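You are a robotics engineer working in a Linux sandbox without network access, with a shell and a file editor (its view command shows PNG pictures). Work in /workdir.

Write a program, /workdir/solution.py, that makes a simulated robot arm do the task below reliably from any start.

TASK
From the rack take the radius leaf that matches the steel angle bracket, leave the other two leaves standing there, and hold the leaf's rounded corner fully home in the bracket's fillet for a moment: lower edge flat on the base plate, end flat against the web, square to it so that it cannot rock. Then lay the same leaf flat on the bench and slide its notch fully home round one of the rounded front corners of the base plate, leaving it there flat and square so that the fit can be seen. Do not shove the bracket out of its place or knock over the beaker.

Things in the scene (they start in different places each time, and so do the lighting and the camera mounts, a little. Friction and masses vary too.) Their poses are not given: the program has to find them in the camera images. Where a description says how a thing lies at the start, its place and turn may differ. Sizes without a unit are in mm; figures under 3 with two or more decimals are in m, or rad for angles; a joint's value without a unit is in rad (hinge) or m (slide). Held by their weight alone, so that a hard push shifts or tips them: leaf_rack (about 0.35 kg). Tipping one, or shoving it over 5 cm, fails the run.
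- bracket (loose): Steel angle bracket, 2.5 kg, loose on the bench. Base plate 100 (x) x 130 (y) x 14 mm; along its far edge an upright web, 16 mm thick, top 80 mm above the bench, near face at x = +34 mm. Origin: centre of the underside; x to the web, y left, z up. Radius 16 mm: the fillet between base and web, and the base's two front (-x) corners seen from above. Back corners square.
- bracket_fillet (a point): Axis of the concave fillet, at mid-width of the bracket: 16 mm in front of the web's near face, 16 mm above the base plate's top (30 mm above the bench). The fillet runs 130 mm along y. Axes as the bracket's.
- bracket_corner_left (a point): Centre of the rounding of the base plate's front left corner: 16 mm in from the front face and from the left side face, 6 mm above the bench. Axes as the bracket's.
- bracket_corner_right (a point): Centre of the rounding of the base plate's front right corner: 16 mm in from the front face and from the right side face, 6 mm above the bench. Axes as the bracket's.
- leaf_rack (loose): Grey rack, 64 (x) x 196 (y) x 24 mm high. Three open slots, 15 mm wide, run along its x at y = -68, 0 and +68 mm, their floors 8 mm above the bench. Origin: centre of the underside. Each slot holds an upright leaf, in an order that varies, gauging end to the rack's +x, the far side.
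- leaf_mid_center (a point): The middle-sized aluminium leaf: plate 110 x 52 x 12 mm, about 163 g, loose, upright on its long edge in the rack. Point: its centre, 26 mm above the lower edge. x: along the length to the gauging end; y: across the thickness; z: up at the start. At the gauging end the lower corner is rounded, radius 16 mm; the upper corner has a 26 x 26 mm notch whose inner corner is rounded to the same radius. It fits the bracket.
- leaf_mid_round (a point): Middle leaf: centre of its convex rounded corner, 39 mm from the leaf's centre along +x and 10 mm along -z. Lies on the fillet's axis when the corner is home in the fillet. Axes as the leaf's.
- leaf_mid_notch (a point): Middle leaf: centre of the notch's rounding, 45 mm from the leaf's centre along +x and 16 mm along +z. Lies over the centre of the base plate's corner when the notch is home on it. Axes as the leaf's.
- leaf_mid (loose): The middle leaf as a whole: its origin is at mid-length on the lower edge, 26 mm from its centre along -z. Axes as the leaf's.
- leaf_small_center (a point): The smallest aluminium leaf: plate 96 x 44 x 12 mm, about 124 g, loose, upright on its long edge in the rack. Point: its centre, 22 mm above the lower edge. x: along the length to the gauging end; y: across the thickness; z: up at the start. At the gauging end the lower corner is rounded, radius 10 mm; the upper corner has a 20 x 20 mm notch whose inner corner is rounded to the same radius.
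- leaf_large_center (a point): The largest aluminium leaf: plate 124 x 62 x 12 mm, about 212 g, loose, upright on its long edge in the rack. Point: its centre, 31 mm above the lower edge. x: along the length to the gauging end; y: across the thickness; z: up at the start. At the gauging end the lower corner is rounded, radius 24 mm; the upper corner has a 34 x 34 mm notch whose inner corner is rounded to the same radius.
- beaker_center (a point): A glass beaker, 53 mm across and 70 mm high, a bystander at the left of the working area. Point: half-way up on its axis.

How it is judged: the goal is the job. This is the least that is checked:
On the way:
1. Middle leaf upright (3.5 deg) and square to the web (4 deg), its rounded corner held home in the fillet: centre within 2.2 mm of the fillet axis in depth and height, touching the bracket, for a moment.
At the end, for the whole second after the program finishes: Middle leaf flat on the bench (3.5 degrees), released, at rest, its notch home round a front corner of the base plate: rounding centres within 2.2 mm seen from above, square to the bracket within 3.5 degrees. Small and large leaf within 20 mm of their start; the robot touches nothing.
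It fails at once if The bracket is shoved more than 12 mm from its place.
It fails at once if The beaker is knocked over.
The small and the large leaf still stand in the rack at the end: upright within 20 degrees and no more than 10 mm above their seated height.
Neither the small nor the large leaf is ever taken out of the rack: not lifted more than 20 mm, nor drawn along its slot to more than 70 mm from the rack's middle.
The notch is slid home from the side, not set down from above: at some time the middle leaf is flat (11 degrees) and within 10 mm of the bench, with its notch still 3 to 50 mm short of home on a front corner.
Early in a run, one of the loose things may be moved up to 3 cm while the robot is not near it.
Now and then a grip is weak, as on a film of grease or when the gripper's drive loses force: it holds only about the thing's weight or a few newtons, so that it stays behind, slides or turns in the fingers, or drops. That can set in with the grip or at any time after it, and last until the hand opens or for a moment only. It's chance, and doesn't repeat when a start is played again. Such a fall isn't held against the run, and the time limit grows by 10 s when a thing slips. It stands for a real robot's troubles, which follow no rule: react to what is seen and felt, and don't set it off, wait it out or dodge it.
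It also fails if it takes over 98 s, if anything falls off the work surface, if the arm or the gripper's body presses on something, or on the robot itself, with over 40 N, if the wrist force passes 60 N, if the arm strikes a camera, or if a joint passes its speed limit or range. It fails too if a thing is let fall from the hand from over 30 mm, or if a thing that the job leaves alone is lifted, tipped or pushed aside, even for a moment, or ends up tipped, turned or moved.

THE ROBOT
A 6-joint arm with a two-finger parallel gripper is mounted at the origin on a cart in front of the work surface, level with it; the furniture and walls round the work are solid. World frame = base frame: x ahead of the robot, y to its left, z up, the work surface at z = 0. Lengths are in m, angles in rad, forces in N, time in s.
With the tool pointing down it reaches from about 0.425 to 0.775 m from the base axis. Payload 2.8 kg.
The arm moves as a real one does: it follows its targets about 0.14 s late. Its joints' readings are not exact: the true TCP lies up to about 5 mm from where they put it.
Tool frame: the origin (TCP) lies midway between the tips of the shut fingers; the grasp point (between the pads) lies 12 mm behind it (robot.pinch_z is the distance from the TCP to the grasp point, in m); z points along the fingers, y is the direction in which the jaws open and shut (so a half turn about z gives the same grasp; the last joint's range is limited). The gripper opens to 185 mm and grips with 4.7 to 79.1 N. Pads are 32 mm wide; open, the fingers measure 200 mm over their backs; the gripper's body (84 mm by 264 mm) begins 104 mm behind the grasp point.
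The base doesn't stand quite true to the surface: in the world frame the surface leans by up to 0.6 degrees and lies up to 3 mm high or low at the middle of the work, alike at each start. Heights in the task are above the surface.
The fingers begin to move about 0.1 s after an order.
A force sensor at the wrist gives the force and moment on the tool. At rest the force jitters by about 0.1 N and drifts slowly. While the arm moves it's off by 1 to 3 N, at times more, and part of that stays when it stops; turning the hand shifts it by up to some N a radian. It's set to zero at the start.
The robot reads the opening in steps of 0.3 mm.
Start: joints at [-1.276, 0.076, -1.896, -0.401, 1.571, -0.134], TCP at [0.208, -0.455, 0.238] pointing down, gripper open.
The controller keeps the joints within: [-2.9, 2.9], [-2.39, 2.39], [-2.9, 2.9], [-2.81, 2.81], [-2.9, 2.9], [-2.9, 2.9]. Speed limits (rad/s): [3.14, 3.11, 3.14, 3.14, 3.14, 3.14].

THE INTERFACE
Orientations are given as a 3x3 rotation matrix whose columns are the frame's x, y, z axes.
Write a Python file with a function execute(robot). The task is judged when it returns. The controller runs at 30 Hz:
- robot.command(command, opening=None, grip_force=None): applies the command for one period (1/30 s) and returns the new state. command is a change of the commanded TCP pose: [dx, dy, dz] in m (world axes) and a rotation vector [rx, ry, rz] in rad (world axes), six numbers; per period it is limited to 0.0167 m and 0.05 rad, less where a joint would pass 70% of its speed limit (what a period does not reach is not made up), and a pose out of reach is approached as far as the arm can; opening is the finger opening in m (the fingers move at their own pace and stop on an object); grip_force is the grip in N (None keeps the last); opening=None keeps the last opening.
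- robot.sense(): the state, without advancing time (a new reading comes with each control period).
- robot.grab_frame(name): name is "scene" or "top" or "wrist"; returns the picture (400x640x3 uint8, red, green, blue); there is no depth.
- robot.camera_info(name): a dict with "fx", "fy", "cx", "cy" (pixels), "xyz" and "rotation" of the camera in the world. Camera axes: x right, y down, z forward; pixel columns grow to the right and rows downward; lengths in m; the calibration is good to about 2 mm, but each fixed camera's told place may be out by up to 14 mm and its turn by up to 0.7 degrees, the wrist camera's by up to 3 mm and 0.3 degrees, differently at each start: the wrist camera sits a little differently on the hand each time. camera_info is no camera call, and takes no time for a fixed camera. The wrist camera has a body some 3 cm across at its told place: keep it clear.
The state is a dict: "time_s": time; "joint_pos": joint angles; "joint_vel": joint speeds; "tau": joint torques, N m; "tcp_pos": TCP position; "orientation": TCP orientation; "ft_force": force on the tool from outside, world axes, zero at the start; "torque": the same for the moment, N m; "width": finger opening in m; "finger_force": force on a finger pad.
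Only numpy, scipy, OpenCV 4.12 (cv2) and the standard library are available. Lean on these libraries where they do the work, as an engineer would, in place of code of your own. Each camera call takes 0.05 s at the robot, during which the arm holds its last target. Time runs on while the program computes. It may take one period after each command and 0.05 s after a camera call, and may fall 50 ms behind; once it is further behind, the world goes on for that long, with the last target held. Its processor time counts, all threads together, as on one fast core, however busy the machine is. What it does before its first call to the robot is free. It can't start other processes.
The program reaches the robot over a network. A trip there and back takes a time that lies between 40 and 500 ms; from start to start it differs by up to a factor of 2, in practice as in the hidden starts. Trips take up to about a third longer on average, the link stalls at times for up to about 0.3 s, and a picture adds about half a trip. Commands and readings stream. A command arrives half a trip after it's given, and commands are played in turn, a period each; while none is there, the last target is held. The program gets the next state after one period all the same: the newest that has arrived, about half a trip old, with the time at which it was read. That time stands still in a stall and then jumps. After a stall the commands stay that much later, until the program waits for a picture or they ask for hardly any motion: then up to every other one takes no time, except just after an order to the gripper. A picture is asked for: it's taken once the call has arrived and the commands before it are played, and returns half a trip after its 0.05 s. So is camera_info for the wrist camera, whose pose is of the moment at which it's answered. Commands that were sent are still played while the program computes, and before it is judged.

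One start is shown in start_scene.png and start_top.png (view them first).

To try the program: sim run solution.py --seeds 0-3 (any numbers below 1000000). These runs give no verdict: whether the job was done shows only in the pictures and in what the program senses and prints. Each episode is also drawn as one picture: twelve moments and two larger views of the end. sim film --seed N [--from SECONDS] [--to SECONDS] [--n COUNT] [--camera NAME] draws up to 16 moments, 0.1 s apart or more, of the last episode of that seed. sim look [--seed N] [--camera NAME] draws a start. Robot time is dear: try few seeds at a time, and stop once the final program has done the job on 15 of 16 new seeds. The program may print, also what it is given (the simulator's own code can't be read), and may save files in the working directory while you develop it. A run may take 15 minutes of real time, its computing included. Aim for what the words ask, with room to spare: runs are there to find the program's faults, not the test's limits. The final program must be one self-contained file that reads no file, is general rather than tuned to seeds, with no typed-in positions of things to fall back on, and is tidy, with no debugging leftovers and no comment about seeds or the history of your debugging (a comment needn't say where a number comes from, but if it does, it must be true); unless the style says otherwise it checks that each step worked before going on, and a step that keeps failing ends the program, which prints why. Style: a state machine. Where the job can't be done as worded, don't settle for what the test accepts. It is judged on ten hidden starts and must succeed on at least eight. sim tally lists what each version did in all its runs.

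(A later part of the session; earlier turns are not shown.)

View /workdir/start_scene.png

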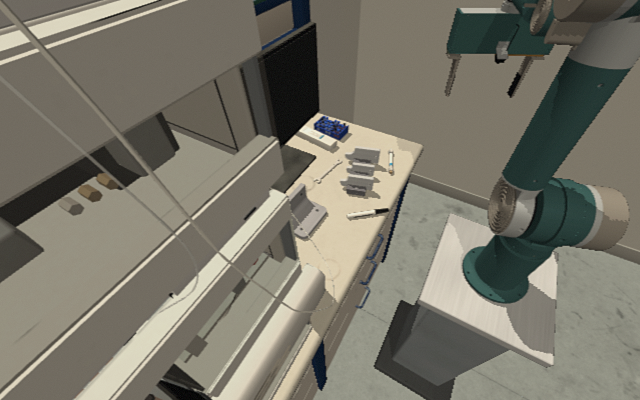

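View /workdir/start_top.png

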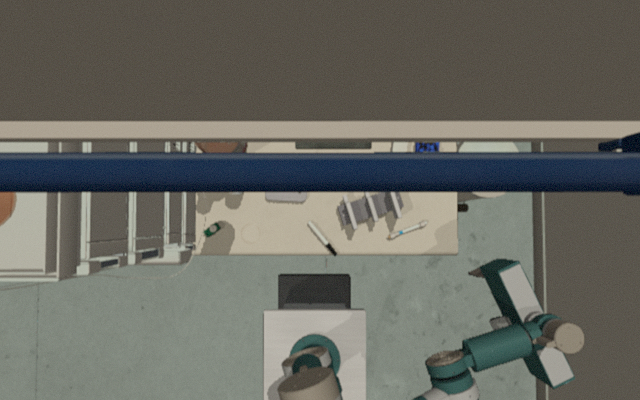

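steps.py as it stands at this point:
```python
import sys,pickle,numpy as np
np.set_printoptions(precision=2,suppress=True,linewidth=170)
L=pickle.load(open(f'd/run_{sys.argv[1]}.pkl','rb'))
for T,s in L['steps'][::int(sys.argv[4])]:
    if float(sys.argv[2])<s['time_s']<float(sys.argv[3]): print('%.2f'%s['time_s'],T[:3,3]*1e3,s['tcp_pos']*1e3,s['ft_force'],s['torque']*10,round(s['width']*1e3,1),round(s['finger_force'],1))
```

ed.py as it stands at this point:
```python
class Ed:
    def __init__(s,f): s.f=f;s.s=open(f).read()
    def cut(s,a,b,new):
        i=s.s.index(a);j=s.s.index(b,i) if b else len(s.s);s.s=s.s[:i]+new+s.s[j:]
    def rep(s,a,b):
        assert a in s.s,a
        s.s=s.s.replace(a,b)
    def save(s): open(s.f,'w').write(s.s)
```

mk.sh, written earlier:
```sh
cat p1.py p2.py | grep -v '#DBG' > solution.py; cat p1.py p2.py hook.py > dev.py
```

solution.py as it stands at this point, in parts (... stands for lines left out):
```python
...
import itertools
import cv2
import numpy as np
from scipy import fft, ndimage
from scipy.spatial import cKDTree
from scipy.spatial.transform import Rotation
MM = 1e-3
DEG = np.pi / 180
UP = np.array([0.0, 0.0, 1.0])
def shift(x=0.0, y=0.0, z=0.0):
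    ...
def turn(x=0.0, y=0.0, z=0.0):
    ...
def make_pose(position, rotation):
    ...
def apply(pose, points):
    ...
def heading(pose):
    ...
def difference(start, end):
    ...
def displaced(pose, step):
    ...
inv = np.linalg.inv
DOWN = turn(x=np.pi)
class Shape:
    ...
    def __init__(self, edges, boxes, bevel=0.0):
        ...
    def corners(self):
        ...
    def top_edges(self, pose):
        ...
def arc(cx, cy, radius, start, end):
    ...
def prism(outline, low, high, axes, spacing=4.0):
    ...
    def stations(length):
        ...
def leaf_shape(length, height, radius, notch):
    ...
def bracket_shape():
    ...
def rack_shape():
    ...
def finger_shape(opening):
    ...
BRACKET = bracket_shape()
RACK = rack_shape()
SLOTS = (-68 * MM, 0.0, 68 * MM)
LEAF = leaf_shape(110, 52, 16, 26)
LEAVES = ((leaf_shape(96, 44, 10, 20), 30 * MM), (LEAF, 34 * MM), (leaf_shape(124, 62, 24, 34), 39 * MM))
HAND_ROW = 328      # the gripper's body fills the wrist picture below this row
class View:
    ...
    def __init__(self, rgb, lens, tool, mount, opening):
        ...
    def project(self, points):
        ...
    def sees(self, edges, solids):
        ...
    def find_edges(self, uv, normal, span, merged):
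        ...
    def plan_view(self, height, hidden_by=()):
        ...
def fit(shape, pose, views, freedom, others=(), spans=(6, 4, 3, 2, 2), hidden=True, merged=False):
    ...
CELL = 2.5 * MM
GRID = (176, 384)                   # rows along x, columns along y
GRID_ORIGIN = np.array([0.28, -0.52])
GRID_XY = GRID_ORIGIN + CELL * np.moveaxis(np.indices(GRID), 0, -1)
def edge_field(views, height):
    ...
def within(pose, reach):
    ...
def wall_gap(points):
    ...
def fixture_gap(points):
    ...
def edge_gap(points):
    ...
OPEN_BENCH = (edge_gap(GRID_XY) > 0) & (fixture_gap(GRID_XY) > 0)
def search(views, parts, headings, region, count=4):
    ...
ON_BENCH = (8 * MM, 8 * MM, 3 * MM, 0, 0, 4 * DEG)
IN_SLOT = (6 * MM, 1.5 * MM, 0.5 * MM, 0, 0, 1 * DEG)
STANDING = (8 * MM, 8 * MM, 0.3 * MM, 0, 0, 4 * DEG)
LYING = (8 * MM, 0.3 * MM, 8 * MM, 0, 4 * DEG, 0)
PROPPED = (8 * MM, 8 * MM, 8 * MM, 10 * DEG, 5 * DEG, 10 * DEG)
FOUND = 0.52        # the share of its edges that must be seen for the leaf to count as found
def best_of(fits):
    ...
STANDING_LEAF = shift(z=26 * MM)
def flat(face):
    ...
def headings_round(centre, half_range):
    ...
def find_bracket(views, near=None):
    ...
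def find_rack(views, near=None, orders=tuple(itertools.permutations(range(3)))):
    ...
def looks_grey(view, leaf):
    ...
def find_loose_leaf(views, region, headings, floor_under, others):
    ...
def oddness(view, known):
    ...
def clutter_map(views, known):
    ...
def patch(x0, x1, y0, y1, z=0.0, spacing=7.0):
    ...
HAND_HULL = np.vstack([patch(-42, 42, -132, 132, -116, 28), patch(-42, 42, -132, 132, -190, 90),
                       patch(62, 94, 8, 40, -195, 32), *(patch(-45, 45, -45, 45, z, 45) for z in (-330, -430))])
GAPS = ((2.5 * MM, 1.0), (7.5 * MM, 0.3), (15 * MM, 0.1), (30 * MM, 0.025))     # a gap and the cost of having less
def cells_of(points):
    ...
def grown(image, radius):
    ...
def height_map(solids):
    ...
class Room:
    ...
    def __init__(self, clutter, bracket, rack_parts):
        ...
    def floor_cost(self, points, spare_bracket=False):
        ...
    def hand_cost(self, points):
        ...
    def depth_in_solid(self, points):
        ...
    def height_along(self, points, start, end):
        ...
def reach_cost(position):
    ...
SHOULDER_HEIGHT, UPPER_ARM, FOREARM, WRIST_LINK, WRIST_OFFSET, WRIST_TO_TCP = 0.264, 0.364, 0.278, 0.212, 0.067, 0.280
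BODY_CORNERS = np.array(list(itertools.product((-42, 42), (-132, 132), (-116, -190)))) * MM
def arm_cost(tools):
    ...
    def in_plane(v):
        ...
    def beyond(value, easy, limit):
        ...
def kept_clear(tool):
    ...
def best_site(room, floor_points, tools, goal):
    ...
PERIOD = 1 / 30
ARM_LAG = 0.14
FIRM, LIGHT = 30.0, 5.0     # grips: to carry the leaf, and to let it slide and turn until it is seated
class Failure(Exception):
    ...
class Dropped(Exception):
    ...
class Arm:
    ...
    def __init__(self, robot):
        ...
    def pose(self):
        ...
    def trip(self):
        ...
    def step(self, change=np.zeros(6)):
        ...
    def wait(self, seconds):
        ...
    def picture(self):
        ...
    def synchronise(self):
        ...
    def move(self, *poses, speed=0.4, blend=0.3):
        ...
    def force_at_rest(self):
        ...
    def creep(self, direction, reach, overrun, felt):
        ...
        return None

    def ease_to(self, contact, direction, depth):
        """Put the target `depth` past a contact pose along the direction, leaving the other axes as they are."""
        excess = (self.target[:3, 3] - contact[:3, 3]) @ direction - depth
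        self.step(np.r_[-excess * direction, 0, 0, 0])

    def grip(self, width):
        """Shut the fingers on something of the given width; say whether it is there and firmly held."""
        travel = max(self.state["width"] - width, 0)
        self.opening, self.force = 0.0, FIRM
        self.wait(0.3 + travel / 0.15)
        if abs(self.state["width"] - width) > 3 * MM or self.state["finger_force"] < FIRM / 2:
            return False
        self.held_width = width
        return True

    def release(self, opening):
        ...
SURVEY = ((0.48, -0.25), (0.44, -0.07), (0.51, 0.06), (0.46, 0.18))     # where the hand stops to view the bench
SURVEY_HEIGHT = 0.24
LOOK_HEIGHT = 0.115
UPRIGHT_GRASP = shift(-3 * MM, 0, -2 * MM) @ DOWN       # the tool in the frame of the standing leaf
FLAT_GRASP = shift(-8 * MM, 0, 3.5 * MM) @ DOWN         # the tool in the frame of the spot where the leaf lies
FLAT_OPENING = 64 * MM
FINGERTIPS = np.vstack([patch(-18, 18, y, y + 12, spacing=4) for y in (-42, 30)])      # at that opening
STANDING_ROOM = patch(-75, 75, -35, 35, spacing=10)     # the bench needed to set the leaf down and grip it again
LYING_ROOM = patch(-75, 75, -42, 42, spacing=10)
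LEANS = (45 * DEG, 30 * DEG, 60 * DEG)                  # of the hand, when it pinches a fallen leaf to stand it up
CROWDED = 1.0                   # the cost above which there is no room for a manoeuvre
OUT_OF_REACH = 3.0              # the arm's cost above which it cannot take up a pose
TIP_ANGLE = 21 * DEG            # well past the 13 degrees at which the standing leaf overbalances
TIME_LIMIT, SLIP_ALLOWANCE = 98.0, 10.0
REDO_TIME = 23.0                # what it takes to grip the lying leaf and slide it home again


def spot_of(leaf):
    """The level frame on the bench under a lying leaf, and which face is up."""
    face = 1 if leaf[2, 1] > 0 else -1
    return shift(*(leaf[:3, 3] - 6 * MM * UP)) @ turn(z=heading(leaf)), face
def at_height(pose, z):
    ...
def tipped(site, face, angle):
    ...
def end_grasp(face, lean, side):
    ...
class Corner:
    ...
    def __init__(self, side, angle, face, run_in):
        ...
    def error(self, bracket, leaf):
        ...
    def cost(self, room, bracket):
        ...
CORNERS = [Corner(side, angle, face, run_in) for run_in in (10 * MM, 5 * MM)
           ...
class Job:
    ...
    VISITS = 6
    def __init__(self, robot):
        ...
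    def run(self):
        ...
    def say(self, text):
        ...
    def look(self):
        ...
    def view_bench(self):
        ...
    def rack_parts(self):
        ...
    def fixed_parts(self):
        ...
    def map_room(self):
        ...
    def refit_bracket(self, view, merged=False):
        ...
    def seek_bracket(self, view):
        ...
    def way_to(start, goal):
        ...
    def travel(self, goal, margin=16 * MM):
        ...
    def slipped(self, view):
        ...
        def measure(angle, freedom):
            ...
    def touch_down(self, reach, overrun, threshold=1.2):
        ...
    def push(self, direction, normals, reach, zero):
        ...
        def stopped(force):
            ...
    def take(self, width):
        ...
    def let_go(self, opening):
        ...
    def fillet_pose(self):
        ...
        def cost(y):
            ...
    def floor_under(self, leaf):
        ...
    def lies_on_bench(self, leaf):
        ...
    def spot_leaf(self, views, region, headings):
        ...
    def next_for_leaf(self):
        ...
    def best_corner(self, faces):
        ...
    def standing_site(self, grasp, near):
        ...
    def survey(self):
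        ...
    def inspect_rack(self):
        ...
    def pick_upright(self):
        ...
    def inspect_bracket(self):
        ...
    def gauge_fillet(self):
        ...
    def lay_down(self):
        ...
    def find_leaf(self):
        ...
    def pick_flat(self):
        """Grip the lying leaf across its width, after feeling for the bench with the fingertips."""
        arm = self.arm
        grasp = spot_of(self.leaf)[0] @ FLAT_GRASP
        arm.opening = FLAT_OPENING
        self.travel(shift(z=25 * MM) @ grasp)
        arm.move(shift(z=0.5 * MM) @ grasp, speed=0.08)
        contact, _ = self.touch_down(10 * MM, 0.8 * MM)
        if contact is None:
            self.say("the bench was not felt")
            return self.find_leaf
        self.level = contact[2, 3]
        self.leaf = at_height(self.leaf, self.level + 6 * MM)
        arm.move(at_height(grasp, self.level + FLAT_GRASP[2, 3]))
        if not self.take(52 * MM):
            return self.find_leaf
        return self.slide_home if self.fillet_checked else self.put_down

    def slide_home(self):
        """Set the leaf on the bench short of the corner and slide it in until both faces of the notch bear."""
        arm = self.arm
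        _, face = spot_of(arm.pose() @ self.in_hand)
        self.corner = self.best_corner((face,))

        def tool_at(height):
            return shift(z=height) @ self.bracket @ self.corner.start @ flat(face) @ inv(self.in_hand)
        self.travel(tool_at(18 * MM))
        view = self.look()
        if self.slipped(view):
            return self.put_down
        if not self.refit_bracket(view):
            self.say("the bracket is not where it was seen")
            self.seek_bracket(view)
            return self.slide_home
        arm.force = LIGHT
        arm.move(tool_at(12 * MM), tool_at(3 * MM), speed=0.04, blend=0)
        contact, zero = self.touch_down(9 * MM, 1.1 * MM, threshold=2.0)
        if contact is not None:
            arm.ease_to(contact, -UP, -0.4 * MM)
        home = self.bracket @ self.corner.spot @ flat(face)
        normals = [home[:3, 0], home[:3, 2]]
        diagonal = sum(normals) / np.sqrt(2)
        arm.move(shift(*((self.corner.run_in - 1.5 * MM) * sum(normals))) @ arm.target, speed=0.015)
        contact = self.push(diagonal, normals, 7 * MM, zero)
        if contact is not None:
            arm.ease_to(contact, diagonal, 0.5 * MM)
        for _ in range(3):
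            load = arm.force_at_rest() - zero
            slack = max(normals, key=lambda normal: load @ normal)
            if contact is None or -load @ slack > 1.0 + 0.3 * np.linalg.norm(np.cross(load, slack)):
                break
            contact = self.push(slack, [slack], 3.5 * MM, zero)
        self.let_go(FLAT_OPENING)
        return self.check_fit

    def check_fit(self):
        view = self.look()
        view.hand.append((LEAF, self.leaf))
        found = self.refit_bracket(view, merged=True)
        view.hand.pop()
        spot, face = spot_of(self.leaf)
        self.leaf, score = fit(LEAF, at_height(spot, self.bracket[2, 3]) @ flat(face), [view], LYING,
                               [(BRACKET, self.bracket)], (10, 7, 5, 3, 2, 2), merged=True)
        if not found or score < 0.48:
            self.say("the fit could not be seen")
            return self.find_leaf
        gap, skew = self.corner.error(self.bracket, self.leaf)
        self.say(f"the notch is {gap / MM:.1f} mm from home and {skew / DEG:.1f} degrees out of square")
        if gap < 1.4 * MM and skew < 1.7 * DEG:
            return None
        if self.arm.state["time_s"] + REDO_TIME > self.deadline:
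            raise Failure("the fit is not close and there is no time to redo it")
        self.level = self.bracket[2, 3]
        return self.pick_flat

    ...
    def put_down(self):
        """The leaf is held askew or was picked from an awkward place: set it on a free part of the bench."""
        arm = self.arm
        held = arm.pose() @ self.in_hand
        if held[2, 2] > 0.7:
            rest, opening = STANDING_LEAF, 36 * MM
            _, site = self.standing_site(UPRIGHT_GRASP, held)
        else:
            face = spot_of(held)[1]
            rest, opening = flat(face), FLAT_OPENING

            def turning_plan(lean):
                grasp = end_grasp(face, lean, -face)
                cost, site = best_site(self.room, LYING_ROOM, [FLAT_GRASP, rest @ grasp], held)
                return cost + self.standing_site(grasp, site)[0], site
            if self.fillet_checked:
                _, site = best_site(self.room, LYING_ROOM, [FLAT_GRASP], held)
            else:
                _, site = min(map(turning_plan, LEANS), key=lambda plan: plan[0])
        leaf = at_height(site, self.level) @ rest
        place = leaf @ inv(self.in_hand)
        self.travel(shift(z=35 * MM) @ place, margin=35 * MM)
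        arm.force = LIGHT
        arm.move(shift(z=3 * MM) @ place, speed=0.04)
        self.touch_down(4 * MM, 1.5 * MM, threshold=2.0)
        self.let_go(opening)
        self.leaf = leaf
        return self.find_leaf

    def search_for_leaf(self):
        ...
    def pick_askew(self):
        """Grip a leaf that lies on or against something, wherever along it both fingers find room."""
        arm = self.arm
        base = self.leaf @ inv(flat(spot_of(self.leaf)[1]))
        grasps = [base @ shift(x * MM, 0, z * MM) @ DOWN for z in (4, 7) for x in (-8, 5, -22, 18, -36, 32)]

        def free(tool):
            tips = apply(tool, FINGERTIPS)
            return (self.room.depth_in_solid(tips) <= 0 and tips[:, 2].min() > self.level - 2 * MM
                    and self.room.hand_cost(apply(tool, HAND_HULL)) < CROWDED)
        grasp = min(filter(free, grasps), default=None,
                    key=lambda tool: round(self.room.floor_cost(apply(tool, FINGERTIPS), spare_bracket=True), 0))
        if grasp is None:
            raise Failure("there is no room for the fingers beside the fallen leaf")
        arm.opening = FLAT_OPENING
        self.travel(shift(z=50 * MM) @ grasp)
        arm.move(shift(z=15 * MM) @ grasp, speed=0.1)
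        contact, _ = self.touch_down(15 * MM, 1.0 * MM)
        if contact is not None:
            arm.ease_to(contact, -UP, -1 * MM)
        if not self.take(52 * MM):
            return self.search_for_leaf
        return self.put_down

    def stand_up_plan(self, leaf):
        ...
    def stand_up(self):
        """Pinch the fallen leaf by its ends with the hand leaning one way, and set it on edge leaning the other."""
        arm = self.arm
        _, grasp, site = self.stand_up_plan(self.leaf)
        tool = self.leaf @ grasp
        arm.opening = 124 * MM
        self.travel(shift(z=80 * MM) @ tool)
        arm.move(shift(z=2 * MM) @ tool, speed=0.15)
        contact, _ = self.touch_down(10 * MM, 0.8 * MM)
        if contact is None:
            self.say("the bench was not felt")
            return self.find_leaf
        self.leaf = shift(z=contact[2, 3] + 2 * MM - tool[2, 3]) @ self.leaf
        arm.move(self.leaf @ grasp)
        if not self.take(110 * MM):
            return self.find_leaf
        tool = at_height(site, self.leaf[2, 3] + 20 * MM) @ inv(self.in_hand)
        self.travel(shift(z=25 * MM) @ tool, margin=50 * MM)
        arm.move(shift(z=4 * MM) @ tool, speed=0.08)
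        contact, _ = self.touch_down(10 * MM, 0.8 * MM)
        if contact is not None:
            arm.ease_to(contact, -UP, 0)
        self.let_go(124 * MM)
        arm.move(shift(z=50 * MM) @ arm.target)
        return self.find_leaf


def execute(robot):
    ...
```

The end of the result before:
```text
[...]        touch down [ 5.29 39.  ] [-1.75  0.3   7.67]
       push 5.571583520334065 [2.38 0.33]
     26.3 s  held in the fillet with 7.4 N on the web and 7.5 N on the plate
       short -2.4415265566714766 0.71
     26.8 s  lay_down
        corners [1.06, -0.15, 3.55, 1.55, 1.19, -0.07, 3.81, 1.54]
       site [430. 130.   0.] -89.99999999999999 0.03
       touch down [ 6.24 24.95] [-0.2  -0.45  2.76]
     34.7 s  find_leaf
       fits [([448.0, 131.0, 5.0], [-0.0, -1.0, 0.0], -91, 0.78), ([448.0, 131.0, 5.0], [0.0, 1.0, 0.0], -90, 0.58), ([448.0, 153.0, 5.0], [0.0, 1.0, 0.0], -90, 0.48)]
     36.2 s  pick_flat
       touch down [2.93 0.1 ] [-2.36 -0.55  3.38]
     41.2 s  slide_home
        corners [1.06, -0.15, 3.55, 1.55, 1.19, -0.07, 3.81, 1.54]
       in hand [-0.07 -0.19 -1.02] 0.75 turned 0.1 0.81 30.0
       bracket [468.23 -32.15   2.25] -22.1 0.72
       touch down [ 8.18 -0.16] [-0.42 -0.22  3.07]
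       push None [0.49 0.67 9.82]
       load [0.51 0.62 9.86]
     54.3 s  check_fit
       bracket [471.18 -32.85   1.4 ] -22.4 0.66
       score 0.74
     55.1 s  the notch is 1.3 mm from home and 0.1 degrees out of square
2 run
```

```bash
cd /workdir && python3 - <<'E'
import pickle,numpy as np
L=pickle.load(open('d/run_398998.pkl','rb'))
F=np.array([np.linalg.norm(s['ft_force']) for _,s in L['steps']]);print(L['steps'][F.argmax()][1]['time_s'],F.max())
E
python3 steps.py 398998 41 54.5 5; echo; python3 steps.py 378363 42.5 45 2
```

```text
54.2417 51.99954662500798
41.15 [447.88 138.58   3.6 ] [446.75 138.91   2.77] [-0.58  0.05 -1.46] [ 0.11 -0.27 -0.19] 51.8 30.0
41.33 [447.88 138.58  12.56] [446.79 138.91   3.08] [-0.62  0.25 -1.56] [ 0.21 -0.17 -0.11] 51.8 30.0
41.49 [448.12 136.43  28.36] [446.83 138.92   3.23] [-0.69  0.26 -1.65] [ 0.21 -0.3  -0.15] 51.8 30.0
41.64 [450.13 118.67  29.08] [446.51 138.87   3.32] [-0.01  0.47 -1.79] [ 0.24 -0.48 -0.08] 51.8 30.0
41.83 [452.37  98.95  29.08] [446.4  138.85  15.2 ] [-0.79  1.56 -1.99] [ 0.19 -0.17 -0.19] 51.8 30.0
41.98 [452.89  94.35  24.61] [449.3  135.07  28.57] [-0.45  1.31 -1.03] [ 1.21  0.31 -0.03] 51.8 30.0
42.16 [452.89  94.35  20.15] [454.29 117.22  31.7 ] [-0.54  1.47 -0.94] [ 0.24 -0.56 -0.3 ] 51.8 30.0
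42.33 [452.89  94.35  20.15] [454.9   99.15  30.47] [-1.21 -0.61 -1.93] [-1.   -0.   -0.35] 51.8 30.0
42.98 [453.83  94.41  18.58] [452.95  95.1   20.56] [-1.29  0.62 -1.09] [ 0.04 -0.06 -0.27] 51.8 30.0
43.12 [454.76  94.48  16.35] [452.8   95.09  20.37] [-1.18  0.53 -1.33] [ 0.08 -0.09 -0.33] 51.8 30.0
43.27 [454.76  94.48  11.41] [452.84  94.85  20.21] [-1.12  0.59 -1.2 ] [ 0.09 -0.22 -0.32] 52.1 5.0
43.47 [454.76  94.48   8.02] [451.97  94.75  16.39] [-1.37  1.08 -1.33] [ 0.11  0.03 -0.29] 52.1 5.0
43.62 [454.76  94.48   8.02] [452.65  94.79  13.95] [-1.19  0.71 -1.05] [ 0.13 -0.3  -0.4 ] 52.1 5.0
43.79 [454.76  94.48   8.02] [453.36  94.84   9.11] [-1.06  0.73 -1.65] [ 0.12 -0.4  -0.3 ] 52.1 5.0
43.98 [454.76  94.48   8.02] [454.2   94.89   7.84] [-1.12  1.12 -1.47] [ 0.21 -0.2  -0.38] 52.1 5.0
44.14 [454.76  94.48   8.02] [454.73  94.92   8.15] [-1.28  0.95 -0.26] [ 0.17  0.21 -0.31] 51.8 5.0
44.28 [454.76  94.48   7.61] [454.72  94.92   8.15] [-1.32  0.9  -0.16] [ 0.11  0.21 -0.34] 51.8 5.0
44.48 [454.76  94.48   7.21] [454.73  94.92   8.16] [-1.38  0.85 -0.26] [ 0.09  0.23 -0.28] 51.8 5.0
44.63 [454.76  94.48   6.8 ] [454.89  94.93   8.26] [-1.37  0.99 -0.07] [ 0.15  0.27 -0.39] 51.8 5.0
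44.80 [454.76  94.48   6.39] [455.02  94.93   7.89] [-1.29  0.67  0.39] [ 0.1   0.12 -0.31] 51.8 5.0
44.97 [454.76  94.48   5.99] [455.01  94.93   7.37] [-0.92  0.42  0.62] [-0.1  -0.77 -0.4 ] 51.8 5.0
45.14 [454.76  94.48   5.58] [455.01  94.94   6.9 ] [-0.88  0.65  0.35] [ 0.01 -0.23 -0.36] 51.8 5.0
45.30 [454.76  94.48   5.18] [455.01  94.94   6.5 ] [-1.22  0.86  0.59] [ 0.4   0.88 -0.39] 51.8 5.0
45.44 [454.76  94.48   4.77] [455.07  94.95   6.18] [-1.15  0.74  0.51] [ 0.46  0.85 -0.3 ] 51.8 5.0
45.59 [454.76  94.48   4.36] [455.15  94.95   5.86] [-1.38  0.67  0.64] [ 0.35  0.78 -0.26] 51.8 5.0
45.82 [454.76  94.48   3.96] [455.26  94.96   5.37] [-1.45  0.89  0.29] [ 0.38  0.74 -0.38] 52.1 5.0
45.91 [454.76  94.48   3.55] [455.3   94.96   5.16] [-1.24  0.68  0.4 ] [ 0.29  0.85 -0.19] 52.1 5.0
46.13 [454.76  94.48   3.22] [455.39  94.97   4.64] [-1.42  0.79  0.68] [ 0.38  0.73 -0.37] 52.1 5.0
46.30 [454.76  94.48   2.82] [455.42  94.97   4.4 ] [-1.7   0.87  0.49] [ 0.23  0.74 -0.34] 52.1 5.0
46.39 [454.76  94.48   2.41] [455.48  94.97   4.31] [-1.48  0.94  0.61] [ 0.34  0.5  -0.36] 52.1 5.0
46.63 [454.76  94.48   2.01] [454.84  94.92   3.45] [-0.59  0.55  0.61] [-0.2  -1.13 -0.2 ] 52.1 5.0
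46.77 [454.76  94.48   1.6 ] [454.73  94.91   3.04] [-0.69  0.5   0.46] [-0.26 -1.13 -0.21] 52.1 5.0
46.97 [454.76  94.48   1.19] [454.68  94.91   2.55] [-0.54  0.42  0.57] [-0.33 -1.09 -0.28] 52.1 5.0
47.14 [454.76  94.48   0.79] [454.65  94.91   2.11] [-0.6   0.46  0.79] [-0.39 -1.07 -0.25] 52.1 5.0
47.30 [454.76  94.48   0.38] [454.64  94.91   1.71] [-0.62  0.43  0.77] [-0.37 -1.2  -0.25] 52.1 5.0
47.47 [454.76  94.48  -0.03] [454.64  94.91   1.31] [-0.78  0.67  0.71] [-0.34 -1.07 -0.31] 52.1 5.0
47.64 [454.76  94.48  -0.43] [454.63  94.91   0.88] [-0.71  0.65  0.91] [-0.42 -1.08 -0.38] 52.1 5.0
47.80 [454.76  94.48  -0.84] [454.63  94.91   0.49] [-0.77  0.81  0.95] [-0.33 -0.99 -0.32] 52.1 5.0
47.95 [454.76  94.48  -1.  ] [454.63  94.91   0.12] [-0.8   0.75  0.62] [-0.36 -1.24 -0.41] 52.1 5.0
48.12 [454.76  94.48   0.24] [454.75  94.92  -0.19] [-1.64  0.56  2.95] [ 0.03  0.08 -0.35] 52.1 6.1
48.29 [454.98  93.95   0.24] [455.09  94.94  -0.26] [-1.94  0.59  6.06] [-0.11 -0.47 -0.29] 52.1 7.9
48.48 [455.56  92.58   0.24] [455.25  94.95  -0.28] [-1.91  0.59  6.69] [-0.12 -0.76 -0.33] 52.1 8.3
48.63 [456.37  90.66   0.24] [455.25  94.95  -0.28] [-1.92  0.58  6.67] [-0.26 -0.76 -0.4 ] 52.1 8.3
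48.77 [457.29  88.5    0.24] [455.24  94.95  -0.29] [-1.77  0.57  6.71] [-0.23 -0.67 -0.36] 52.1 8.3
48.97 [458.17  86.4    0.24] [455.46  93.92  -0.29] [-0.98  1.39  6.49] [ 1.27 -1.93 -0.26] 52.1 8.1
49.14 [458.91  84.67   0.24] [455.82  91.86  -0.33] [-1.62  1.82 11.66] [ 1.79 -3.08 -0.18] 52.1 10.6
49.29 [459.36  83.6    0.24] [456.16  89.94  -0.36] [-1.45  1.7  14.92] [ 2.07 -3.86 -0.12] 52.1 12.4
49.47 [459.5   83.25   0.24] [456.99  87.83  -0.35] [-1.81  1.53 13.3 ] [ 1.54 -3.51 -0.17] 52.1 11.9
49.64 [459.66  82.88   0.24] [457.59  86.22  -0.34] [-1.42  1.62 12.53] [ 1.55 -3.28 -0.22] 52.1 11.6
49.81 [459.82  82.5    0.24] [457.9   85.41  -0.34] [-1.79  1.57 12.11] [ 1.58 -3.18 -0.24] 52.1 11.4
49.96 [459.98  82.13   0.24] [458.04  85.04  -0.34] [-1.68  1.38 12.17] [ 1.56 -3.17 -0.28] 52.1 11.4
50.11 [460.14  81.76   0.24] [458.14  84.78  -0.33] [-1.51  1.48 12.03] [ 1.54 -3.14 -0.13] 52.1 11.3
50.29 [460.29  81.38   0.24] [458.31  84.33  -0.33] [-1.45  1.64 11.89] [ 1.51 -3.15 -0.2 ] 52.1 11.2
50.47 [460.45  81.01   0.24] [458.46  83.94  -0.33] [-1.5   1.52 11.63] [ 1.54 -3.05 -0.32] 52.1 11.1
50.63 [460.61  80.63   0.24] [458.6   83.58  -0.33] [-1.31  1.41 11.57] [ 1.46 -3.06 -0.11] 52.1 11.1
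50.81 [460.77  80.26   0.24] [458.75  83.18  -0.33] [-1.16  1.58 11.37] [ 1.56 -2.93 -0.16] 52.1 11.0
50.96 [460.93  79.88   0.24] [458.87  82.85  -0.33] [-1.53  1.38 11.26] [ 1.47 -2.87 -0.21] 52.1 10.9
51.10 [461.09  79.51   0.24] [458.99  82.54  -0.33] [-1.27  1.45 10.91] [ 1.48 -2.92 -0.11] 52.1 10.8
51.31 [461.24  79.14   0.24] [459.18  82.07  -0.32] [-1.42  1.6  10.91] [ 2.28 -2.59 -0.06] 52.1 10.7
51.45 [461.4   78.76   0.24] [459.29  81.77  -0.32] [-1.49  1.63 10.65] [ 2.26 -2.66 -0.12] 52.1 10.6
51.64 [461.56  78.39   0.24] [459.44  81.36  -0.32] [-1.43  1.44 10.5 ] [ 2.25 -2.61 -0.04] 52.1 10.5
51.81 [461.72  78.01   0.24] [459.59  80.99  -0.32] [-1.38  1.74 10.64] [ 2.18 -2.52 -0.15] 52.1 10.4
51.98 [461.88  77.64   0.24] [459.73  80.6   -0.32] [-1.61  1.74 10.18] [ 2.18 -2.6  -0.14] 52.1 10.3
52.12 [462.03  77.26   0.24] [459.86  80.29  -0.31] [-1.44  1.81 10.18] [ 2.18 -2.44 -0.2 ] 52.1 10.3
52.31 [462.19  76.89   0.24] [460.02  79.85  -0.31] [-1.63  1.61 10.17] [ 2.1  -2.49 -0.09] 52.1 10.1
52.47 [462.19  76.89   0.24] [460.15  79.49  -0.31] [-1.75  1.63  9.97] [ 2.12 -2.33 -0.19] 52.1 10.1
52.64 [462.19  76.89   0.24] [460.29  79.12  -0.31] [-1.91  1.5   9.56] [ 2.2  -2.27 -0.09] 52.1 10.0
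52.77 [462.19  76.89   0.24] [460.37  78.94  -0.3 ] [-1.68  1.58  9.59] [ 2.21 -2.21 -0.19] 52.1 9.9
52.96 [462.19  76.89   0.24] [460.37  78.92  -0.31] [-1.69  1.6   9.59] [ 2.17 -2.37 -0.04] 52.1 9.9
53.13 [462.19  76.89   0.24] [460.36  78.93  -0.32] [-1.64  1.6   9.58] [ 2.21 -2.34 -0.18] 52.1 9.9
53.31 [462.19  76.89   0.24] [460.36  78.91  -0.31] [-1.68  1.63  9.67] [ 2.17 -2.23 -0.07] 52.1 9.9
53.48 [462.19  76.89   0.24] [460.36  78.92  -0.31] [-1.59  1.62  9.61] [ 2.12 -2.25 -0.09] 52.1 9.9
53.63 [462.19  76.89   0.24] [460.37  78.91  -0.31] [-1.64  1.67  9.67] [ 2.22 -2.32 -0.07] 52.1 9.9
53.81 [462.19  76.89   0.24] [460.38  78.91  -0.3 ] [-1.71  1.57  9.64] [ 2.21 -2.22 -0.14] 52.1 9.9
53.96 [462.2   76.89   3.2 ] [460.37  78.92  -0.31] [-1.64  1.63  9.68] [ 2.18 -2.3  -0.08] 52.1 9.9
54.14 [462.22  76.9   25.19] [460.23  78.95  -0.37] [-10.61   2.45  20.15] [ 4.07 18.14 -0.43] 52.6 10.1
54.30 [462.23  76.9   40.24] [459.69  79.59  -0.26] [-18.43   9.88  27.19] [21.25 34.86  1.02] 62.6 13.6
54.47 [462.23  76.9   40.24] [455.94  78.52   7.91] [-1.24  0.63 -0.87] [ 0.14  0.08 -0.29] 64.0 0.0

42.54 [427.08 -60.88  -1.07] [427.05 -60.31  -0.12] [-0.96  0.47 -0.16] [ 0.28  0.06 -0.12] 64.0 0.0
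42.58 [427.08 -60.88  -1.18] [427.05 -60.3   -0.19] [-1.    0.56 -0.19] [ 0.27  0.02 -0.07] 64.0 0.0
42.67 [427.08 -60.88  -1.3 ] [427.05 -60.29  -0.35] [-0.97  0.6  -0.11] [ 0.31 -0.07 -0.11] 64.0 0.0
42.75 [427.08 -60.88  -1.41] [427.05 -60.3   -0.49] [-0.86  0.71 -0.13] [0.27 0.02 0.03] 64.0 0.0
42.82 [427.08 -60.88  -1.53] [427.04 -60.3   -0.6 ] [-0.82  0.66 -0.19] [ 0.06 -0.05  0.01] 64.0 0.0
42.88 [427.08 -60.88  -1.64] [427.05 -60.3   -0.69] [-0.79  0.72 -0.15] [ 0.28 -0.09 -0.02] 64.0 0.0
42.94 [427.08 -60.88  -1.76] [427.04 -60.29  -0.82] [-0.77  0.77  0.02] [ 0.18 -0.03  0.1 ] 64.0 0.0
42.99 [427.08 -60.88  -1.87] [427.05 -60.3   -0.9 ] [-0.88  0.73  0.04] [0.23 0.   0.05] 64.0 0.0
43.06 [427.08 -60.88  -1.99] [427.05 -60.3   -1.01] [-0.81  0.61  0.11] [ 0.18 -0.16  0.11] 64.0 0.0
43.14 [427.08 -60.88  -2.1 ] [427.04 -60.3   -1.16] [-0.81  0.77  0.11] [ 0.21 -0.11  0.09] 64.0 0.0
43.22 [427.08 -60.88  -2.22] [427.04 -60.29  -1.29] [-0.8   0.64 -0.01] [ 0.26 -0.07 -0.07] 64.0 0.0
43.27 [427.08 -60.88  -2.33] [427.06 -60.3   -1.37] [-0.76  0.59 -0.03] [ 0.25 -0.04 -0.06] 64.0 0.0
43.33 [427.08 -60.88  -2.45] [427.05 -60.3   -1.47] [-0.84  0.66  0.09] [ 0.14 -0.16  0.03] 64.0 0.0
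43.42 [427.08 -60.88  -2.56] [427.05 -60.3   -1.62] [-1.38  0.77  1.16] [ 0.25  1.14 -0.31] 64.0 0.5
43.48 [427.08 -60.88  -2.1 ] [427.08 -60.31  -1.66] [-2.61  1.46  3.57] [ 0.78  4.31 -0.45] 64.0 1.7
43.52 [427.08 -60.88   0.32] [427.09 -60.31  -1.68] [-3.47  1.74  5.08] [ 1.14  6.25 -0.85] 64.0 2.5
43.52 [427.08 -60.88   1.88] [427.09 -60.31  -1.68] [-3.47  1.74  5.08] [ 1.14  6.25 -0.85] 64.0 2.5
43.61 [427.08 -60.88   1.88] [427.1  -60.32  -1.72] [-5.78  2.44  8.8 ] [ 2.37 11.58 -0.93] 64.0 4.4
43.61 [427.08 -60.88   1.88] [427.1  -60.32  -1.72] [-5.78  2.44  8.8 ] [ 2.37 11.58 -0.93] 64.0 4.4
43.81 [427.08 -60.88   1.88] [427.11 -60.32  -1.78] [-10.12   3.54  16.33] [ 5.11 21.68 -1.35] 64.0 8.2
43.87 [427.08 -60.88   1.88] [427.12 -60.32  -1.77] [-9.84  3.46 16.41] [ 4.96 21.21 -1.32] 64.0 8.3
43.95 [427.08 -60.88   1.88] [427.11 -60.32  -1.78] [-9.92  3.54 16.57] [ 5.1  21.24 -1.29] 64.0 8.3
44.01 [427.08 -60.88   1.88] [427.11 -60.32  -1.77] [-9.76  3.44 16.06] [ 4.89 20.84 -1.35] 64.0 8.1
44.08 [427.08 -60.88   1.88] [426.73 -60.2   -1.57] [-1.01  0.55 -0.17] [0.23 0.   0.06] 64.0 0.0
44.13 [427.08 -60.88   1.88] [426.15 -60.02  -0.98] [-0.86  0.41 -0.11] [ 0.29 -0.03  0.05] 64.0 0.0
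44.21 [427.08 -60.88   1.88] [426.06 -59.99   0.19] [-0.98  1.06 -0.05] [ 0.23 -0.08  0.11] 59.8 0.0
44.28 [427.08 -60.88   1.88] [426.02 -59.98   0.85] [-0.71  1.4  -1.28] [ 0.83 -0.09  0.21] 51.8 30.0
44.33 [427.08 -60.88   1.88] [425.89 -59.96   0.96] [-0.86  0.71 -1.34] [ 0.11 -0.14  0.15] 51.8 30.0
44.41 [427.08 -60.88   1.88] [425.83 -59.94   1.09] [-0.88  0.98 -1.24] [ 0.2  -0.18  0.08] 51.8 30.0
44.48 [427.08 -60.88   1.88] [425.82 -59.94   1.21] [-0.84  1.08 -1.35] [ 0.21 -0.2   0.08] 51.8 28.4
44.54 [427.08 -60.88   2.67] [425.83 -59.95   1.3 ] [-0.93  0.78 -1.32] [ 0.23 -0.07  0.06] 51.8 28.2
44.60 [427.08 -60.88   8.13] [425.85 -59.95   1.38] [-0.93  0.72 -1.31] [ 0.16 -0.22  0.06] 51.8 28.2
44.63 [427.08 -60.88  16.93] [425.87 -59.95   1.42] [-0.76  0.78 -1.27] [ 0.17 -0.3   0.06] 51.8 28.2
44.70 [427.08 -60.88  26.84] [425.88 -59.96   1.48] [-0.76  0.8  -1.24] [ 0.16 -0.21  0.07] 51.8 28.2
44.81 [427.08 -60.88  35.63] [426.07 -60.01   1.63] [-1.    0.72 -0.07] [ 0.29 -0.02  0.04] 56.0 0.0
44.88 [427.08 -60.88  41.1 ] [426.57 -60.16   1.88] [-0.69  0.55  0.08] [ 0.23 -0.09  0.04] 64.3 0.0
44.93 [427.08 -60.88  42.65] [426.83 -60.25   2.01] [-0.54  0.54  0.25] [ 0.17 -0.17  0.02] 67.0 0.0
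```

```bash
cd /workdir && python3 - <<'E'
from ed import Ed
e=Ed('p2.py')
e.rep('''        self.wait(0.3 + travel / 0.15)
''','''        self.wait(0.3 + travel / 0.15)
        if self.state["width"] > width + 3 * MM or self.state["finger_force"] < 1.0:
            self.wait(0.2)      # a stall of the link may have held up the order
''')
e.rep('''        contact = self.push(diagonal, normals, 7 * MM, zero)
''','''        print("   z load", arm.force_at_rest()[2] - zero[2], arm.state["finger_force"]) #DBG
        if arm.force_at_rest()[2] - zero[2] > 4.0:
            self.say("the leaf has slid up between the fingers, whose tips are on the bench")
            arm.move(shift(z=2.5 * MM) @ arm.target, speed=0.02)
            arm.wait(ARM_LAG)
        contact = self.push(diagonal, normals, 7 * MM, zero)
''')
e.rep('gap < 1.4 * MM and','gap < 1.2 * MM and')
e.save()
E
sh mk.sh; sed -n '/def slide_home/,/def check_fit/p' solution.py
cat dev.py - > devD.py <<'F'
_td = Job.touch_down
def td(self, reach, overrun, threshold=1.2):
    if reach == 9 * MM and not hasattr(self, 'inj'):
        self.inj = 1; a = self.arm
        a.opening = 0.056; a.wait(0.3); a.move(shift(z=-5.5 * MM) @ a.target); a.wait(0.3); a.opening = 0.0; a.wait(0.3)
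    return _td(self, reach, overrun, threshold)
Job.touch_down = td
F
sim run devD.py --seeds 32 | grep -v drawn | sed -n '1,2p;/slide_home/,$p'
```

```text
    def slide_home(self):
        """Set the leaf on the bench short of the corner and slide it in until both faces of the notch bear."""
        arm = self.arm
        _, face = spot_of(arm.pose() @ self.in_hand)
        self.corner = self.best_corner((face,))

        def tool_at(height):
            return shift(z=height) @ self.bracket @ self.corner.start @ flat(face) @ inv(self.in_hand)
        self.travel(tool_at(18 * MM))
        view = self.look()
        if self.slipped(view):
            return self.put_down
        if not self.refit_bracket(view):
            self.say("the bracket is not where it was seen")
            self.seek_bracket(view)
            return self.slide_home
        arm.force = LIGHT
        arm.move(tool_at(12 * MM), tool_at(3 * MM), speed=0.04, blend=0)
        contact, zero = self.touch_down(9 * MM, 1.1 * MM, threshold=2.0)
        if contact is not None:
            arm.ease_to(contact, -UP, -0.4 * MM)
        home = self.bracket @ self.corner.spot @ flat(face)
        normals = [home[:3, 0], home[:3, 2]]
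        diagonal = sum(normals) / np.sqrt(2)
        arm.move(shift(*((self.corner.run_in - 1.5 * MM) * sum(normals))) @ arm.target, speed=0.015)
        if arm.force_at_rest()[2] - zero[2] > 4.0:
            self.say("the leaf has slid up between the fingers, whose tips are on the bench")
            arm.move(shift(z=2.5 * MM) @ arm.target, speed=0.02)
            arm.wait(ARM_LAG)
        contact = self.push(diagonal, normals, 7 * MM, zero)
        if contact is not None:
            arm.ease_to(contact, diagonal, 0.5 * MM)
        for _ in range(3):
            load = arm.force_at_rest() - zero
            slack = max(normals, key=lambda normal: load @ normal)
            if contact is None or -load @ slack > 1.0 + 0.3 * np.linalg.norm(np.cross(load, slack)):
                break
            contact = self.push(slack, [slack], 3.5 * MM, zero)
        self.let_go(FLAT_OPENING)
        return self.check_fit

    def check_fit(self):
seed 32: ran (61.09 s, 1.38 s of it while the program computed)
  peaks (forces smoothed over 0.04 s; joint_speed as a share of its limit): {'wrist_N': 24.48, 'joint_speed': 0.42}
     42.7 s  slide_home
        corners [1.07, -0.15, 3.56, 1.55, 1.18, -0.07, 3.82, 1.55]
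       in hand [-0.14 -0.37 -1.47] 0.8 turned 0.4 0.83 30.0
       bracket [468.47 -32.2    2.42] -22.3 0.71
       touch down [-0.31  2.67] [-2.4  -0.4   3.97]
       z load -3.8412498886351285 4.989897385239601
       push 1.525838733696098 [ 3.97  1.67 -3.34]
       load [ 3.47  1.24 -3.96]
       push 2.5754250597646804 [ 3.47 -3.8 ]
       load [ 0.11  5.08 -3.99]
       push 0.4360528420645748 [ 4.08 -3.93]
       load [ 3.68  4.61 -4.38]
     58.8 s  check_fit
       bracket [471.63 -34.71   0.68] -22.6 0.68
       score 0.77
     59.6 s  the notch is 0.0 mm from home and 0.3 degrees out of square
1 run
```

```bash
cd /workdir && cat dev.py - > devD.py <<'F'
_td = Job.touch_down
def td(self, reach, overrun, threshold=1.2):
    c, z = _td(self, reach, overrun, threshold)
    if reach == 9 * MM and not hasattr(self, 'inj'):
        self.inj = 1; a = self.arm
        a.opening = 0.056; a.wait(0.5)
        c, _ = _td(self, reach, overrun, threshold); a.opening = 0.0
    return c, z
Job.touch_down = td
F
sim run devD.py --seeds 32 | grep -v drawn | sed -n '1,2p;/slide_home/,$p'
```

```text
seed 32: stopped at 50.65 s: the force at the wrist passed 60 N (50.65 s, 1.21 s of it while the program computed)
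  peaks (forces smoothed over 0.04 s; joint_speed as a share of its limit): {'wrist_N': 60.41, 'joint_speed': 0.42}
     41.0 s  slide_home
        corners [1.06, -0.15, 3.53, 1.53, 1.16, -0.07, 3.8, 1.52]
       in hand [-0.12 -0.12 -1.  ] 0.75 turned 0.1 0.81 30.0
       bracket [467.91 -32.15   2.18] -21.8 0.72
       touch down [5.84 2.17] [-0.46  0.09  4.48]
       touch down [ 0.75 -0.13] [0.33 0.14 6.07]
1 run
```

```bash
cd /workdir && python3 - <<'E'
from ed import Ed
e=Ed('p2.py')
s=open('p2.py').read()
a=s.index('        print("   z load"'); b=s.index('        contact = self.push(diagonal, normals, 7 * MM, zero)')
e.rep(s[a:b],'        arm.unload(zero)\n')
e.rep('''    def grip(self, width):''','''    def unload(self, zero):
        """Rise until the hand no longer bears down: fingertips that move while on the bench would jam."""
        for _ in range(4):
            if self.force_at_rest()[2] - zero[2] < 3.0:
                return
            print("   unload", self.state["ft_force"] - zero) #DBG
            self.move(shift(z=1.5 * MM) @ self.target)

    def grip(self, width):''')
e.rep('''        contact, _ = self.touch_down(10 * MM, 0.8 * MM)
        if contact is None:
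            self.say("the bench was not felt")
            return self.find_leaf
        self.level''','''        contact, zero = self.touch_down(10 * MM, 0.8 * MM)
        if contact is None:
            self.say("the bench was not felt")
            return self.find_leaf
        self.level''')
e.rep('''FLAT_GRASP[2, 3]))
''','''FLAT_GRASP[2, 3]))
        arm.unload(zero)
''')
e.rep('''        self.touch_down(4 * MM, 1.5 * MM, threshold=2.0)
''','''        _, zero = self.touch_down(4 * MM, 1.5 * MM, threshold=2.0)
        arm.unload(zero)
''')
e.rep('''        contact, _ = self.touch_down(15 * MM, 1.0 * MM)
        if contact is not None:
            arm.ease_to(contact, -UP, -1 * MM)
''','''        contact, zero = self.touch_down(15 * MM, 1.0 * MM)
        if contact is not None:
            arm.ease_to(contact, -UP, -1 * MM)
            arm.unload(zero)
''')
e.rep('''        contact, _ = self.touch_down(10 * MM, 0.8 * MM)
        if contact is None:
            self.say("the bench was not felt")
            return self.find_leaf
        self.leaf = shift''','''        contact, zero = self.touch_down(10 * MM, 0.8 * MM)
        if contact is None:
            self.say("the bench was not felt")
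            return self.find_leaf
        self.leaf = shift''')
e.rep('''        arm.move(self.leaf @ grasp)
''','''        arm.move(self.leaf @ grasp)
        arm.unload(zero)
''')
e.save()
E
sed -i 's/^REDO_TIME = 23.0 /REDO_TIME = 25.0 /' p2.py; sh mk.sh; cat dev.py - > devD.py <<'F'
_td = Job.touch_down
def td(self, reach, overrun, threshold=1.2):
    c, z = _td(self, reach, overrun, threshold)
    if reach == 9 * MM and not hasattr(self, 'inj'):
        self.inj = 1; a = self.arm
        a.opening = 0.056; a.wait(0.5)
        c, _ = _td(self, reach, overrun, threshold)
    return c, z
Job.touch_down = td
F
sim run devD.py --seeds 32 | grep -v drawn | sed -n '1,2p;/pick_flat/,$p'
```

```text
seed 32: ran (95.88 s, 1.57 s of it while the program computed)
  peaks (forces smoothed over 0.04 s; joint_speed as a share of its limit): {'wrist_N': 22.54, 'joint_speed': 0.42}
     35.0 s  pick_flat
       touch down [2.84 0.12] [-3.77 -0.85  4.11]
     40.7 s  slide_home
        corners [1.06, -0.15, 3.53, 1.54, 1.16, -0.07, 3.81, 1.54]
       in hand [ 0.04 -0.35 -0.78] 0.82 turned 0.5 0.84 30.0
       bracket [470.07 -32.58  -1.49] -21.6 0.93
       touch down [1.64 3.21] [-0.46 -0.08  3.72]
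       touch down [ 1.87 -0.16] [-3.75 -0.2   4.98]
       unload [-5.75 13.55 16.57]
       unload [0.26 6.52 8.57]
       push None [0.2  0.3  0.72]
       load [-0.12 -0.24  1.3 ]
     56.4 s  check_fit
       bracket [470.36 -32.02  -0.75] -22.1 0.66
       score 0.5
     57.2 s  the notch is 3.4 mm from home and 1.7 degrees out of square
     57.2 s  pick_flat
       touch down [ 3.46 -0.17] [-2.7  -0.17  2.96]
     63.0 s  slide_home
        corners [1.0, -0.15, 3.66, 1.53, 1.11, -0.07, 3.96, 1.54]
       in hand [-4.62  0.02 -0.65] 0.51 turned 5.0 0.72 30.0
     64.5 s  the leaf has moved in the fingers
     64.5 s  put_down
       touch down [2.63 3.61] [-0.65  0.15  3.39]
       unload [-2.35 -0.4  11.15]
       unload [-2.33 -0.47 11.05]
     71.9 s  find_leaf
       fits [([480.0, 152.0, 6.0], [0.0, -1.0, 0.0], -90, 0.79), ([480.0, 152.0, 6.0], [-0.0, 1.0, 0.0], -90, 0.56), ([480.0, 141.0, 6.0], [-0.0, 1.0, 0.0], -90, 0.47)]
     73.3 s  pick_flat
       touch down [3.31 0.53] [-1.07 -0.31  3.02]
     79.3 s  slide_home
        corners [1.0, -0.15, 3.66, 1.53, 1.11, -0.07, 3.96, 1.54]
       in hand [ 0.44 -0.35 -1.01] 0.78 turned 0.6 0.82 30.0
       bracket [469.98 -31.67  -1.74] -22.3 0.87
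       touch down [1.25 3.16] [-0.63 -0.27  3.41]
       unload [-0.72  1.33  8.12]
       push 2.294793272943679 [ 0.05  1.67 -0.2 ]
       load [ 0.35  3.87 -0.09]
       push 0.41411186574031256 [ 1.73 -0.38]
       load [ 4.87  0.96 -0.01]
       push -0.20538782450483312 [4.13 0.65]
       load [3.41 4.85 0.39]
     93.6 s  check_fit
       bracket [469.57 -34.63  -1.39] -21.7 0.7
       score 0.76
     94.4 s  the notch is 0.0 mm from home and 1.1 degrees out of square
1 run
```

```bash
cd /workdir && awk 'length>120{print FILENAME": "FNR": "length}' solution.py; grep -n "DBG\|seed" solution.py; md5sum solution.py; sim run solution.py --seeds 43-48 | grep -v "drawn\|printed\|s  survey$\|s  inspect_\|s  gauge\|s  lay_down"
```

```text
51bdf94bd5f4d25d015579fee57fa742  solution.py
seed 43: ran (56.13 s, 1.22 s of it while the program computed)
  peaks (forces smoothed over 0.04 s; joint_speed as a share of its limit): {'wrist_N': 21.22, 'joint_speed': 0.36}
     10.5 s  pick_upright
     24.4 s  held in the fillet with 8.0 N on the web and 8.9 N on the plate
     33.4 s  find_leaf
     34.9 s  pick_flat
     41.3 s  slide_home
     54.1 s  check_fit
     54.7 s  the notch is 0.0 mm from home and 0.3 degrees out of square
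seed 44: ran (50.18 s, 1.19 s of it while the program computed)
  peaks (forces smoothed over 0.04 s; joint_speed as a share of its limit): {'wrist_N': 14.82, 'joint_speed': 0.41}
     10.3 s  pick_upright
     23.8 s  held in the fillet with 7.6 N on the web and 9.1 N on the plate
     31.6 s  find_leaf
     33.0 s  pick_flat
     38.6 s  slide_home
     48.2 s  check_fit
     48.8 s  the notch is 0.8 mm from home and 0.4 degrees out of square
seed 45: ran (53.98 s, 1.23 s of it while the program computed)
  peaks (forces smoothed over 0.04 s; joint_speed as a share of its limit): {'wrist_N': 19.09, 'joint_speed': 0.34}
      9.8 s  pick_upright
     22.9 s  held in the fillet with 7.1 N on the web and 8.0 N on the plate
     30.4 s  find_leaf
     31.8 s  pick_flat
     38.0 s  slide_home
     52.0 s  check_fit
     52.6 s  the notch is 0.1 mm from home and 0.9 degrees out of square
seed 46: stopped at 31.74 s: the arm or the gripper's body pressed on something with over 40 N (gripper body/arm wrist3 on monitor_c0) (31.74 s, 1.32 s of it while the program computed)
  peaks (forces smoothed over 0.04 s; joint_speed as a share of its limit): {'wrist_N': 54.19, 'joint_speed': 0.37}
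      9.2 s  pick_upright
     21.4 s  held in the fillet with 8.0 N on the web and 9.2 N on the plate
     29.1 s  find_leaf
     30.7 s  pick_flat
seed 47: ran (51.05 s, 1.3 s of it while the program computed)
  peaks (forces smoothed over 0.04 s; joint_speed as a share of its limit): {'wrist_N': 15.97, 'joint_speed': 0.41}
      9.9 s  pick_upright
     23.3 s  held in the fillet with 8.1 N on the web and 8.9 N on the plate
     30.7 s  find_leaf
     32.1 s  pick_flat
     37.8 s  slide_home
     49.0 s  check_fit
     49.6 s  the notch is 0.1 mm from home and 0.4 degrees out of square
seed 48: stopped at 47.84 s: the force at the wrist passed 60 N (47.84 s, 1.24 s of it while the program computed)
  peaks (forces smoothed over 0.04 s; joint_speed as a share of its limit): {'wrist_N': 61.07, 'joint_speed': 0.45}
     10.0 s  pick_upright
     23.8 s  held in the fillet with 7.6 N on the web and 6.9 N on the plate
     32.6 s  find_leaf
     34.1 s  pick_flat
     40.2 s  slide_home
6 run
```

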